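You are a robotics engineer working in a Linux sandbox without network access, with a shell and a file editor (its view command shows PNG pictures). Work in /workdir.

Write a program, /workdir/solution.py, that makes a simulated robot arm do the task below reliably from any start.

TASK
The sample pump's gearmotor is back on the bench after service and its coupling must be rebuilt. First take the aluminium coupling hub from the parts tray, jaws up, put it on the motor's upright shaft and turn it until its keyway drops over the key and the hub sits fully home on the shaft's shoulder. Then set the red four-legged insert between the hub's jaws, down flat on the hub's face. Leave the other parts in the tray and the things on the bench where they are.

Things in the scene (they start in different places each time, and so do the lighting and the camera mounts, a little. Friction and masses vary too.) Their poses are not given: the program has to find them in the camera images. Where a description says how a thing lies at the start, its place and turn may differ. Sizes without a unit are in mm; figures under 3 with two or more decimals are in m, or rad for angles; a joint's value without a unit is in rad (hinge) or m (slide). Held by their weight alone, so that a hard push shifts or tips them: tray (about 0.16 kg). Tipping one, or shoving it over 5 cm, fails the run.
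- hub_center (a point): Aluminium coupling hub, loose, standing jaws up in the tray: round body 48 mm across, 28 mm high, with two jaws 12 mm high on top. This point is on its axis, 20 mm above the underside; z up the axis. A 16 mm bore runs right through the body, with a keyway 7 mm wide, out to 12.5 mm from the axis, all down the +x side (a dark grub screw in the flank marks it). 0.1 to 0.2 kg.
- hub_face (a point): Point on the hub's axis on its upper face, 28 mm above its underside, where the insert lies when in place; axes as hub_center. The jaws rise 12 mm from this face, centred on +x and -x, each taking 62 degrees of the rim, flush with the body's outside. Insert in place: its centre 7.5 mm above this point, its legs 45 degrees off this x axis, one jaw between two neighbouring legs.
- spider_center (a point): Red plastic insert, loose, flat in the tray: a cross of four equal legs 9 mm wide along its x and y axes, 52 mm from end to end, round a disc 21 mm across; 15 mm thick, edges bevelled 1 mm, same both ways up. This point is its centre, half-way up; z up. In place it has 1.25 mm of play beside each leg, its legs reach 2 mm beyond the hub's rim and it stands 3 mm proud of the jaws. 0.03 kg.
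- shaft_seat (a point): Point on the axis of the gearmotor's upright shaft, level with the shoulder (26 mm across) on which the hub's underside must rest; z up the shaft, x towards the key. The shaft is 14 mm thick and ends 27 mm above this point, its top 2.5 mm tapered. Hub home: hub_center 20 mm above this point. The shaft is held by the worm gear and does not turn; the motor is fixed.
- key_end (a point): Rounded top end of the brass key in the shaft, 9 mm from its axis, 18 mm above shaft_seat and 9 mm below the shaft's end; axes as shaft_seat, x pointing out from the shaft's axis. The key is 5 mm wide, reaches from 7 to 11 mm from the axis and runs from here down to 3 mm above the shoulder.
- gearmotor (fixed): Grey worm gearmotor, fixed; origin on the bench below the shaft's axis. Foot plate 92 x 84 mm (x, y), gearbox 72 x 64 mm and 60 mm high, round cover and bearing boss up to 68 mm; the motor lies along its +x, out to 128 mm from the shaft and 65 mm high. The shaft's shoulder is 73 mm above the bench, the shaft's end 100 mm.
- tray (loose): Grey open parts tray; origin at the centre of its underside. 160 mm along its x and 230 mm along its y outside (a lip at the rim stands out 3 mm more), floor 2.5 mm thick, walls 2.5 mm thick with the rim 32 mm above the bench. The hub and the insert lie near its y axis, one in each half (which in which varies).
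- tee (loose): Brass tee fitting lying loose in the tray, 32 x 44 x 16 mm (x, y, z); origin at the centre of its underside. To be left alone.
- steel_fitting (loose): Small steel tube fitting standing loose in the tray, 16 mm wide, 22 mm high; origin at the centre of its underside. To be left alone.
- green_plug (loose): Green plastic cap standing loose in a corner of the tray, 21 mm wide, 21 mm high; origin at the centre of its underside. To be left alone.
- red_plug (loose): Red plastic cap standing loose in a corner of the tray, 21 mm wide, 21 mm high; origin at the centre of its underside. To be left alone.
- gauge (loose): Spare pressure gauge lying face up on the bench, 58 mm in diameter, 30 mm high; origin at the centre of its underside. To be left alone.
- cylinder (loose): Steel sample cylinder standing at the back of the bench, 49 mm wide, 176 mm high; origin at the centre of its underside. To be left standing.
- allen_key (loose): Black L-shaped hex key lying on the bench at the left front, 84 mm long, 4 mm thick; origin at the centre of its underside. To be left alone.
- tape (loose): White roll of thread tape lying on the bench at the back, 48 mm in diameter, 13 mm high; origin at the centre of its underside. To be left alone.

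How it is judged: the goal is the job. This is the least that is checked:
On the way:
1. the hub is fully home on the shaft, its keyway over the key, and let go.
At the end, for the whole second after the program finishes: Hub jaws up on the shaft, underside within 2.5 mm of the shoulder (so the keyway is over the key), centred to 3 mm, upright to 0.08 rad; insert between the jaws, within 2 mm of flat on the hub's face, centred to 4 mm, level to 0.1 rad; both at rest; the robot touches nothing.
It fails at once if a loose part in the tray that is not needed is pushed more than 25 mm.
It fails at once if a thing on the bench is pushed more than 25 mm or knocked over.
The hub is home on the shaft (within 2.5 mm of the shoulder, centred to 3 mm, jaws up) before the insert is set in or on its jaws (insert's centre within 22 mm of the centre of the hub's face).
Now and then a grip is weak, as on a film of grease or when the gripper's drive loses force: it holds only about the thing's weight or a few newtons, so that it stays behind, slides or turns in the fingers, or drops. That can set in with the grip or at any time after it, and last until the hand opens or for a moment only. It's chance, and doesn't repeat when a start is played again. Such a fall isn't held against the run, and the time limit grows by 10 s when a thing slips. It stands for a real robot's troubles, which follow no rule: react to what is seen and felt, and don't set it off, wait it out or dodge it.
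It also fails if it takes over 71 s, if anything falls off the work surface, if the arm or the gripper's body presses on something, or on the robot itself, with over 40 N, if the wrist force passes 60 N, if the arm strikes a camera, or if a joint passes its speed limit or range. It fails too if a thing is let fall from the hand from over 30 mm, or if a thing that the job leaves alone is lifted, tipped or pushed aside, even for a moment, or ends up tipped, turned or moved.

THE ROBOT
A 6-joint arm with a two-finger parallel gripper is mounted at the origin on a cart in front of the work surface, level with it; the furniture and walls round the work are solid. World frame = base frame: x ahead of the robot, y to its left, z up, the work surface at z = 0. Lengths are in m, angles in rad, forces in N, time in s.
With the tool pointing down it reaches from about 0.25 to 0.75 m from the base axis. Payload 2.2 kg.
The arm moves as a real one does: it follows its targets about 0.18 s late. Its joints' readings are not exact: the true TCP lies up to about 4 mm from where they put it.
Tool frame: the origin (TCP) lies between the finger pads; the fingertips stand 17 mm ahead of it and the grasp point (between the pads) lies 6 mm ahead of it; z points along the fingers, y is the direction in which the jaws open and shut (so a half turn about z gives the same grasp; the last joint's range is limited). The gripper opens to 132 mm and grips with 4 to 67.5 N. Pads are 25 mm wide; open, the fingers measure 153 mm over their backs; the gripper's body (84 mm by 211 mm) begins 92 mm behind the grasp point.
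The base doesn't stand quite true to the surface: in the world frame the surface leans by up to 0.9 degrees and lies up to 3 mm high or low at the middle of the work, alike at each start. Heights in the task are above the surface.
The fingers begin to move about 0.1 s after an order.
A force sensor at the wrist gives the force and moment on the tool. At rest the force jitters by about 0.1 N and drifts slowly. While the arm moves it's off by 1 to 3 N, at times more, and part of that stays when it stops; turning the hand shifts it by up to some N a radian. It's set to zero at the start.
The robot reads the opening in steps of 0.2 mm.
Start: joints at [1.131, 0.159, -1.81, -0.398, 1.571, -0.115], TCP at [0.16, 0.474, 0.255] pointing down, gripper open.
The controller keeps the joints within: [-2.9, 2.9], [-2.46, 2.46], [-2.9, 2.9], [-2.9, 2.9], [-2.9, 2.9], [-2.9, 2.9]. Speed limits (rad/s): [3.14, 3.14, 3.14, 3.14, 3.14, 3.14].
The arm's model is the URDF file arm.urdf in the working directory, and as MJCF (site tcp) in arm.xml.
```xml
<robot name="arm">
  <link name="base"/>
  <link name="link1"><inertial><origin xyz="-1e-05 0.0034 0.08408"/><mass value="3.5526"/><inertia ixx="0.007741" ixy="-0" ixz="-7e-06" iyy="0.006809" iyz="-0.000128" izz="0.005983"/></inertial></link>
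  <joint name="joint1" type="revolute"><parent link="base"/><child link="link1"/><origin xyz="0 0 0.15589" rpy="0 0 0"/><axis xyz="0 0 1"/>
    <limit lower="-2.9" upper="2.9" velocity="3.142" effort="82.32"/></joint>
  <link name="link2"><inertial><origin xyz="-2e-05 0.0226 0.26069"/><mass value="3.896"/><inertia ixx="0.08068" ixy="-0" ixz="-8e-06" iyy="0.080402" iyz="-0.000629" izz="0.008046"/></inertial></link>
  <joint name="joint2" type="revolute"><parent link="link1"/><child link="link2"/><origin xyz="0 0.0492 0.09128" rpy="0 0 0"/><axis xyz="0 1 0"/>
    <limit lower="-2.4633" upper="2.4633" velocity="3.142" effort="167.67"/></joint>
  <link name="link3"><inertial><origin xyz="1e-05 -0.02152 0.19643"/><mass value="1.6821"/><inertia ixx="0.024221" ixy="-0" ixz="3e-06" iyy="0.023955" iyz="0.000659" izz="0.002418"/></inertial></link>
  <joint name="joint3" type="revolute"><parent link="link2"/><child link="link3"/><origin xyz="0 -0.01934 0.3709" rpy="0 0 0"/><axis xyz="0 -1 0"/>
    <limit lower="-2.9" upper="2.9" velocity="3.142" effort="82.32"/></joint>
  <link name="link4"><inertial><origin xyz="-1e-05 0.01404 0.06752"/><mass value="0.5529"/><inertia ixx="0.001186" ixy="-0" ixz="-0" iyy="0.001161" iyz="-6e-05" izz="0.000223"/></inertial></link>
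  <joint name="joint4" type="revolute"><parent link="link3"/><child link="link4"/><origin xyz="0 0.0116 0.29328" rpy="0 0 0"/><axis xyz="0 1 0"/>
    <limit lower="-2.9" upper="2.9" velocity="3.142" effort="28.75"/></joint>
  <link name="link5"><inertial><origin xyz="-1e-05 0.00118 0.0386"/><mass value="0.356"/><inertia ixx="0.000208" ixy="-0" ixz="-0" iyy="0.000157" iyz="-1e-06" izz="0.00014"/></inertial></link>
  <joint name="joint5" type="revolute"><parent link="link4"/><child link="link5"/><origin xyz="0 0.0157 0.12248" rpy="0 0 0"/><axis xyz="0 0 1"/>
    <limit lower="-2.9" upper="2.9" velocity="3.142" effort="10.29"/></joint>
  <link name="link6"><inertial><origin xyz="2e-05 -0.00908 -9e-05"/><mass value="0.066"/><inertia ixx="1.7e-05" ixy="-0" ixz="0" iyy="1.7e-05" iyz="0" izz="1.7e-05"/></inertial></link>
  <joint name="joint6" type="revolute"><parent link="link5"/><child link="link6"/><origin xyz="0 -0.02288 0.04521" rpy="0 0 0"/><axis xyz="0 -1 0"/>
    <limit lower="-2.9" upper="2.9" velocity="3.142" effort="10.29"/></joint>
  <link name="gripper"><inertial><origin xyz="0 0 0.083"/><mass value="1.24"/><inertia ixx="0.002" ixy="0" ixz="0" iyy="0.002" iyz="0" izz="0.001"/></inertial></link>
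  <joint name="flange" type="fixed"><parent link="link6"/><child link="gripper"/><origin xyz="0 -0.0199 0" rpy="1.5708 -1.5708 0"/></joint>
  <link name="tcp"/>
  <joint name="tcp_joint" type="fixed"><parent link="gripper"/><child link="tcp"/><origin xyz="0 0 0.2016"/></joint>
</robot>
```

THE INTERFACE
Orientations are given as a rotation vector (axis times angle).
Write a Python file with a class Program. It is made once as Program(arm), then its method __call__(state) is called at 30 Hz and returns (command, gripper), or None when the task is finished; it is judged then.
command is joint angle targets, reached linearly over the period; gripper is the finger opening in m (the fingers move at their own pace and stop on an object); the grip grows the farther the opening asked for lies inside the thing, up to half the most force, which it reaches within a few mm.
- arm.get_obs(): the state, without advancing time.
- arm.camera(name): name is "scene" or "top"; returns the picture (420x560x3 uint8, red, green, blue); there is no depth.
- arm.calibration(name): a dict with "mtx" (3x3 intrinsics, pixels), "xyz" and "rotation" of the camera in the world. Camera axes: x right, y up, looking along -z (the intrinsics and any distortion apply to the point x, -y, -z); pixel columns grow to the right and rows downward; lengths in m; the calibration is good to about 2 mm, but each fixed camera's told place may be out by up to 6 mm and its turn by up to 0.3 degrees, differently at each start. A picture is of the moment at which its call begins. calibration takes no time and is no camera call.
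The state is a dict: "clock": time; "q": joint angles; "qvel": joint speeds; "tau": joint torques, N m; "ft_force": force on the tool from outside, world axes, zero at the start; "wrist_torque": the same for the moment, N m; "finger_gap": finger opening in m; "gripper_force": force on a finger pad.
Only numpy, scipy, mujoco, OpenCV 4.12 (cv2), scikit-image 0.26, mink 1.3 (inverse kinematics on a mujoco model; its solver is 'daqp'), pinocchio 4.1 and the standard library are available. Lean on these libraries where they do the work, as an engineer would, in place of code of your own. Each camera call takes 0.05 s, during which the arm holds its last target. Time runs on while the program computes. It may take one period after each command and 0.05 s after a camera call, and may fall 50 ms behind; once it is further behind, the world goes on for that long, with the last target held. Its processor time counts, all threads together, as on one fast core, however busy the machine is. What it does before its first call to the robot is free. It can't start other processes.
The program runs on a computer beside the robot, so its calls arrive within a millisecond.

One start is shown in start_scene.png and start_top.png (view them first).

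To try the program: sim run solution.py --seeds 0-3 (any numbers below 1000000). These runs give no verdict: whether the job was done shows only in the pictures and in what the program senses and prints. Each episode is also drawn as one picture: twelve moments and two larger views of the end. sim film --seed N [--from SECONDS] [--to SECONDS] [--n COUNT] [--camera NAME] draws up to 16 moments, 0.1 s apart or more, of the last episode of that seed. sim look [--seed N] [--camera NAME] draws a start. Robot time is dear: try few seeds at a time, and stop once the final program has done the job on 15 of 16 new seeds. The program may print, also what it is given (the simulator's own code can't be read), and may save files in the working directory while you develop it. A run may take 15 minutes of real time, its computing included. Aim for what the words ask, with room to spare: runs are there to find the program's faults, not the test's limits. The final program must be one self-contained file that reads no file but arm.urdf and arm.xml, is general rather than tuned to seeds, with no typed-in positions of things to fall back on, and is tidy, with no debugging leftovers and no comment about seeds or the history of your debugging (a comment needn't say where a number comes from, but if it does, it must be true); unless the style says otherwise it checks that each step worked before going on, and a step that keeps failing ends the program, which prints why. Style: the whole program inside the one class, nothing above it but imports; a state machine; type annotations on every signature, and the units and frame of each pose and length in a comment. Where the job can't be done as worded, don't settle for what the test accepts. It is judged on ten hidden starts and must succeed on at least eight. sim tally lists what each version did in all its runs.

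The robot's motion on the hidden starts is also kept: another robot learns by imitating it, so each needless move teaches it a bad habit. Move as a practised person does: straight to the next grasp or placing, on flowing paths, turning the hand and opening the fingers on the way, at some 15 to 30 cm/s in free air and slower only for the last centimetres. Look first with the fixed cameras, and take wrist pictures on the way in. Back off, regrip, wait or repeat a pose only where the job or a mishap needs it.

View /workdir/start_scene.png

View /workdir/start_top.png

```bash
cd /workdir; ls -la; cat arm.xml; sim --help; nproc; python -V
```

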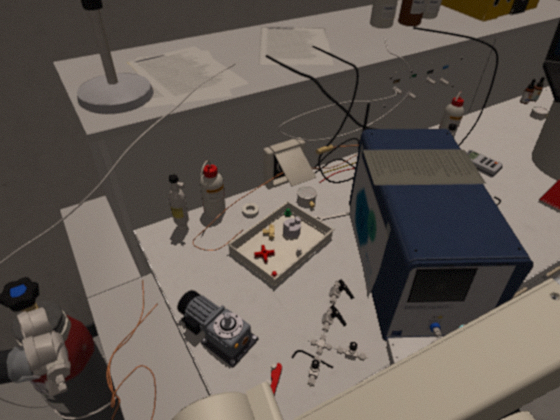

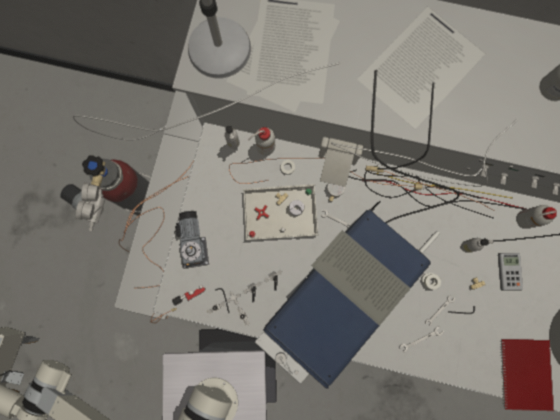

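```text
total 656
drwxr-xr-x  3 agent agent   4096 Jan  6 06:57 .
drwxr-xr-x 23 root  root    4096 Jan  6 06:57 ..
-rw-r--r--  1 agent agent   3021 Jan  1  1970 arm.urdf
-rw-r--r--  1 agent agent   2059 Jan  1  1970 arm.xml
drwxr-xr-x  2 agent agent   4096 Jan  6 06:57 pics
-rw-r--r--  1 agent agent 379773 Jan  1  1970 start_scene.png
-rw-r--r--  1 agent agent 267702 Jan  1  1970 start_top.png
<mujoco model="arm">
  <compiler angle="radian" eulerseq="XYZ"/>
  <worldbody>
    <body name="link1" pos="0 0 0.15589" euler="0 0 0">
      <joint name="joint1" axis="0 0 1" range="-2.9 2.9" armature="1.7"/>
      <inertial pos="-1e-05 0.0034 0.08408" mass="3.5526" fullinertia="0.007741 0.006809 0.005983 -0 -7e-06 -0.000128"/>
      <body name="link2" pos="0 0.0492 0.09128" euler="0 0 0">
        <joint name="joint2" axis="0 1 0" range="-2.4633 2.4633" armature="4.17"/>
        <inertial pos="-2e-05 0.0226 0.26069" mass="3.896" fullinertia="0.08068 0.080402 0.008046 -0 -8e-06 -0.000629"/>
        <body name="link3" pos="0 -0.01934 0.3709" euler="0 0 0">
          <joint name="joint3" axis="0 -1 0" range="-2.9 2.9" armature="1.51"/>
          <inertial pos="1e-05 -0.02152 0.19643" mass="1.6821" fullinertia="0.024221 0.023955 0.002418 -0 3e-06 0.000659"/>
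          <body name="link4" pos="0 0.0116 0.29328" euler="0 0 0">
            <joint name="joint4" axis="0 1 0" range="-2.9 2.9" armature="0.213"/>
            <inertial pos="-1e-05 0.01404 0.06752" mass="0.5529" fullinertia="0.001186 0.001161 0.000223 -0 -0 -6e-05"/>
            <body name="link5" pos="0 0.0157 0.12248" euler="0 0 0">
              <joint name="joint5" axis="0 0 1" range="-2.9 2.9" armature="0.0499"/>
              <inertial pos="-1e-05 0.00118 0.0386" mass="0.356" fullinertia="0.000208 0.000157 0.00014 -0 -0 -1e-06"/>
              <body name="link6" pos="0 -0.02288 0.04521" euler="0 0 0">
                <joint name="joint6" axis="0 -1 0" range="-2.9 2.9" armature="0.04"/>
                <inertial pos="2e-05 -0.00908 -9e-05" mass="0.066" fullinertia="1.7e-05 1.7e-05 1.7e-05 -0 0 0"/>
                <body name="gripper" pos="0 -0.0199 0" euler="1.5708 -1.5708 0">
                  <inertial pos="0 0 0.083" mass="1.24" diaginertia="0.002 0.002 0.001"/>
                  <site name="tcp" pos="0 0 0.2016"/>
                </body>
              </body>
            </body>
          </body>
        </body>
      </body>
    </body>
  </worldbody>
</mujoco>usage: sim [-h] {run,look,film,tally} ...

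positional arguments:
  {run,look,film,tally}

options:
  -h, --help            show this help message and exit
4
Python 3.13.15
```

```bash
cd /workdir; for c in run look film tally; do sim $c --help; done; ls pics; cat arm.urdf | head -5; python -c "
import cv2
for n in ['scene','top']:
    im=cv2.imread(f'start_{n}.png'); print(im.shape)
    c = im[170:380,160:370] if n=='scene' else im[140:350,150:360]
    cv2.imwrite(f'/tmp/z_{n}.png',cv2.resize(c,None,fx=5,fy=5,interpolation=cv2.INTER_CUBIC))
"
```

View /tmp/z_scene.png

View /tmp/z_top.png

```text
usage: sim run [-h] [--seeds SEEDS] [--film] program

positional arguments:
  program

options:
  -h, --help     show this help message and exit
  --seeds SEEDS
  --film
usage: sim look [-h] [--seed SEED] [--camera CAMERA]

options:
  -h, --help       show this help message and exit
  --seed SEED
  --camera CAMERA
usage: sim film [-h] [--seed SEED] [--from START] [--to STOP] [--n N]
                [--camera CAMERA]

options:
  -h, --help       show this help message and exit
  --seed SEED
  --from START
  --to STOP
  --n N
  --camera CAMERA
usage: sim tally [-h] [program]

positional arguments:
  program

options:
  -h, --help  show this help message and exit
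<robot name="arm">
  <link name="base"/>
  <link name="link1"><inertial><origin xyz="-1e-05 0.0034 0.08408"/><mass value="3.5526"/><inertia ixx="0.007741" ixy="-0" ixz="-7e-06" iyy="0.006809" iyz="-0.000128" izz="0.005983"/></inertial></link>
  <joint name="joint1" type="revolute"><parent link="base"/><child link="link1"/><origin xyz="0 0 0.15589" rpy="0 0 0"/><axis xyz="0 0 1"/>
    <limit lower="-2.9" upper="2.9" velocity="3.142" effort="82.32"/></joint>
(420, 560, 3)
(420, 560, 3)
```

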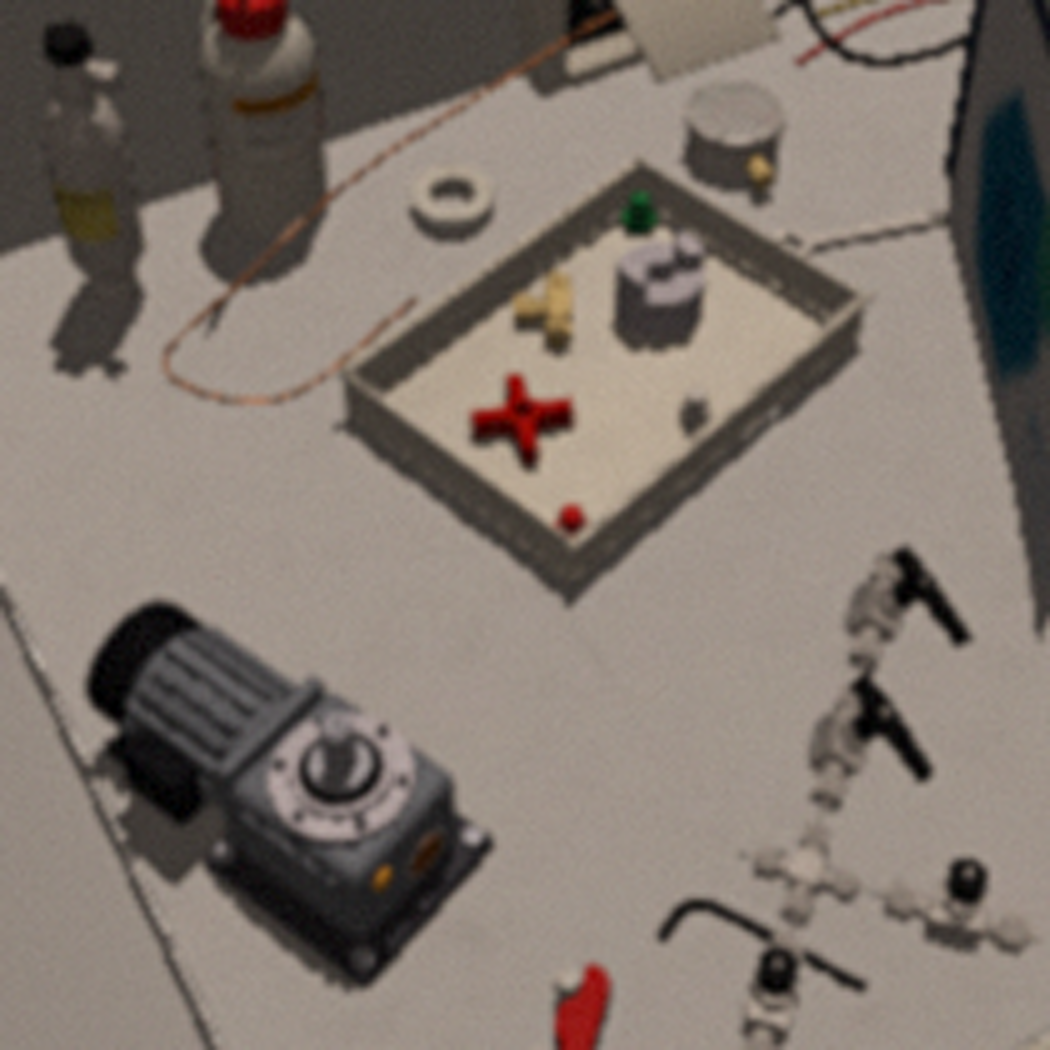

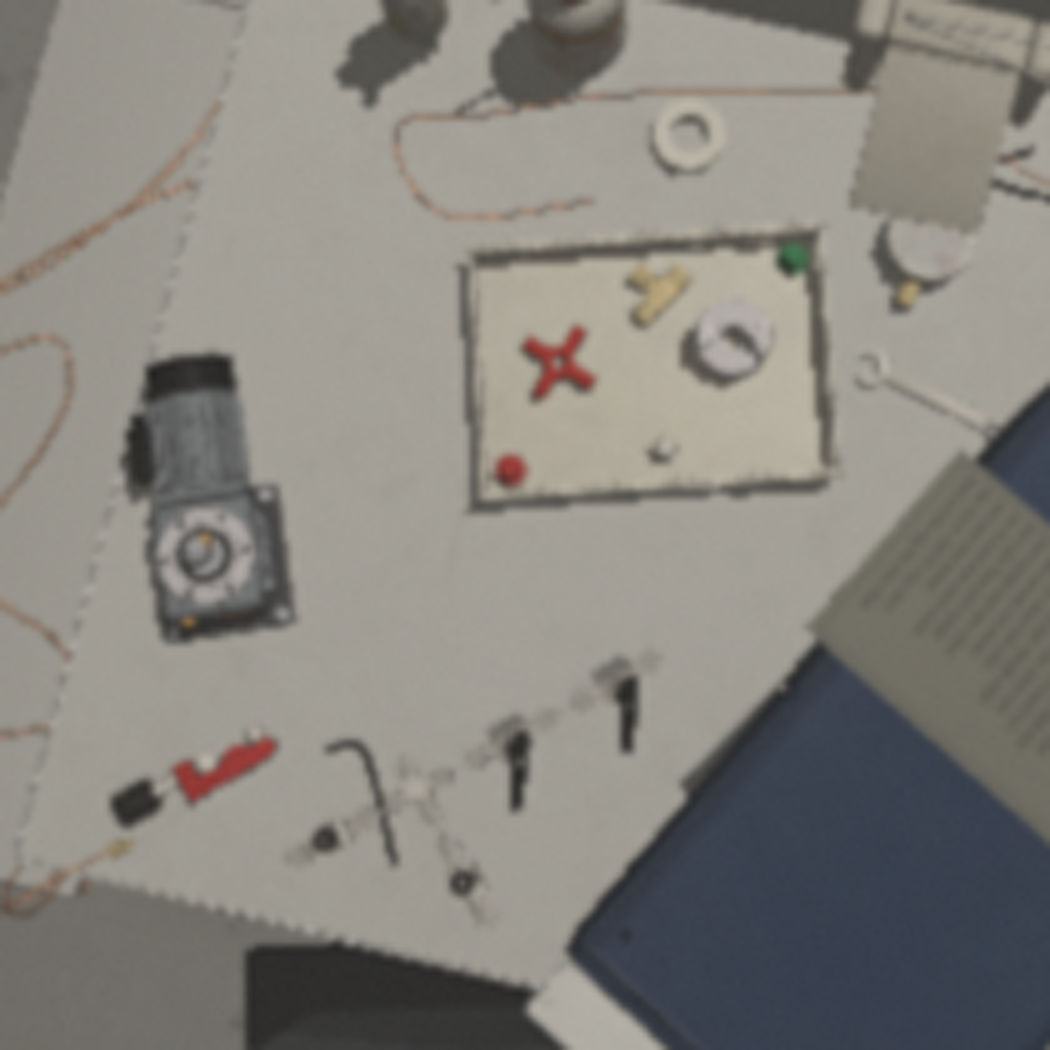

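```bash
cd /workdir; mkdir -p dev data; cat > dev/grab.py <<'E'
import numpy as np, pickle, time, os
class Program:
    def __init__(s, arm):
        s.arm=arm
    def __call__(s, st):
        d={'st':st}
        for n in ['scene','top']:
            d[n]=[s.arm.camera(n) for _ in range(3)]
            d[n+'_cal']=s.arm.calibration(n)
        print(st, d['scene_cal'], d['top_cal'], s.arm.get_obs()['clock'])
        k=len(os.listdir('data'))
        pickle.dump(d,open(f'data/g_{time.time():.3f}.pkl','wb'))
        return None
E
time sim run dev/grab.py --seeds 0-3; ls data pics
```

```text
seed 0: ran (1.6 s)
  peaks (forces smoothed over 0.04 s; joint_speed as a share of its limit): {'wrist_N': 0.02, 'joint_speed': 0.0}
  printed:
    {'clock': 0.0, 'q': array([ 1.13140706,  0.15945789, -1.81064232, -0.3971323 ,  1.57080541,
           -0.11460658]), 'qvel': array([ 1.44329888e-03, -1.06041038e-03, -3.23638860e-03, -1.46086887e-03,
           -3.19545563e-03, -5.29078908e-05]), 'tau': array([-9.47116087e-02, -1.55514031e+01,  1.17792939e+01, -3.01604463e+00,
           -1.64085724e-02,  1.31373616e-02]), 'ft_force': array([0., 0., 0.]), 'wrist_torque': array([-3.53822738e-05, -4.97839896e-04,  3.01148531e-04]), 'gripper_force': 0.0, 'finger_gap': 0.132288} {'mtx': array([[417.21916634,   0.        , 279.14203882],
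           [  0.        , 417.21916634, 217.0986399 ],
           [  0.        ,   0.        ,   1.        ]]), 'xyz': array([0.08696581, 0.32301262, 0.81939594]), 'rotation': array([ 0.36740113, -0.92627711, -2.28971709])} {'mtx': array([[508.35795563,   0.        , 276.32935947],
           [  0.        , 508.35795563, 206.28293746],
           [  0.        ,   0.        ,   1.        ]]), 'xyz': array([ 0.35735343, -0.20037016,  1.64551017]), 'rotation': array([ 0.12753946, -0.11730253, -1.56522004])} 0.3
seed 1: ran (1.6 s)
  peaks (forces smoothed over 0.04 s; joint_speed as a share of its limit): {'wrist_N': 0.02, 'joint_speed': 0.0}
  printed:
    {'clock': 0.0, 'q': array([ 1.1314101 ,  0.15946068, -1.81064656, -0.39713533,  1.57080627,
           -0.11459853]), 'qvel': array([-0.00074499,  0.00048218, -0.00276966, -0.00027555,  0.00289388,
            0.00270821]), 'tau': array([ -0.08758912, -15.59447275,  11.79554987,  -3.01116694,
             0.01988604,   0.03058551]), 'ft_force': array([0., 0., 0.]), 'wrist_torque': array([0.00577025, 0.00384661, 0.00217429]), 'gripper_force': 0.0, 'finger_gap': 0.132288} {'mtx': array([[417.21916634,   0.        , 279.14203882],
           [  0.        , 417.21916634, 217.0986399 ],
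           [  0.        ,   0.        ,   1.        ]]), 'xyz': array([0.10315352, 0.34137521, 0.82211703]), 'rotation': array([ 0.37258911, -0.91281238, -2.23466019])} {'mtx': array([[508.35795563,   0.        , 276.32935947],
           [  0.        , 508.35795563, 206.28293746],
           [  0.        ,   0.        ,   1.        ]]), 'xyz': array([ 0.35710177, -0.21102339,  1.6409398 ]), 'rotation': array([ 0.11027035, -0.10300389, -1.58768438])} 0.3
seed 2: ran (1.6 s)
  peaks (forces smoothed over 0.04 s; joint_speed as a share of its limit): {'wrist_N': 0.02, 'joint_speed': 0.0}
  printed:
    {'clock': 0.0, 'q': array([ 1.13141419,  0.15946079, -1.8106446 , -0.39713259,  1.57080296,
           -0.11459609]), 'qvel': array([-0.00113961, -0.00149354,  0.0019449 ,  0.00099789,  0.00136056,
           -0.00237974]), 'tau': array([-9.45936172e-02, -1.56234246e+01,  1.17780103e+01, -3.01669940e+00,
           -1.34282977e-02, -2.36596726e-02]), 'ft_force': array([0., 0., 0.]), 'wrist_torque': array([-8.85798456e-05,  8.38290893e-04,  6.32149673e-04]), 'gripper_force': 0.0, 'finger_gap': 0.132288} {'mtx': array([[417.21916634,   0.        , 279.14203882],
           [  0.        , 417.21916634, 217.0986399 ],
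           [  0.        ,   0.        ,   1.        ]]), 'xyz': array([0.08235388, 0.32264163, 0.82801392]), 'rotation': array([ 0.35975964, -0.91475924, -2.24646482])} {'mtx': array([[508.35795563,   0.        , 276.32935947],
           [  0.        , 508.35795563, 206.28293746],
           [  0.        ,   0.        ,   1.        ]]), 'xyz': array([ 0.34355165, -0.21878632,  1.66982973]), 'rotation': array([ 0.13069985, -0.10999492, -1.59773461])} 0.3
seed 3: ran (1.6 s)
  peaks (forces smoothed over 0.04 s; joint_speed as a share of its limit): {'wrist_N': 0.02, 'joint_speed': 0.0}
  printed:
    {'clock': 0.0, 'q': array([ 1.13141124,  0.15946024, -1.81064764, -0.39713293,  1.57081037,
           -0.11460014]), 'qvel': array([-0.00166075,  0.00150544,  0.00027888,  0.00162781, -0.00118202,
           -0.00163662]), 'tau': array([-1.22083523e-01, -1.56720667e+01,  1.17706109e+01, -2.97985090e+00,
            2.07075579e-03, -4.71065045e-03]), 'ft_force': array([0., 0., 0.]), 'wrist_torque': array([-0.0045426 ,  0.0007115 ,  0.00346293]), 'gripper_force': 0.0, 'finger_gap': 0.132288} {'mtx': array([[417.21916634,   0.        , 279.14203882],
           [  0.        , 417.21916634, 217.0986399 ],
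           [  0.        ,   0.        ,   1.        ]]), 'xyz': array([0.09193326, 0.33428241, 0.8323152 ]), 'rotation': array([ 0.35046406, -0.91267818, -2.21872294])} {'mtx': array([[508.35795563,   0.        , 276.32935947],
           [  0.        , 508.35795563, 206.28293746],
           [  0.        ,   0.        ,   1.        ]]), 'xyz': array([ 0.35877034, -0.21917009,  1.66464941]), 'rotation': array([ 0.11968214, -0.10272147, -1.58115317])} 0.3
4 run
data:
g_1799218681.670.pkl
g_1799218681.715.pkl
g_1799218681.823.pkl
g_1799218681.861.pkl

pics:

real	0m6.649s
user	0m0.020s
sys	0m0.004s
```

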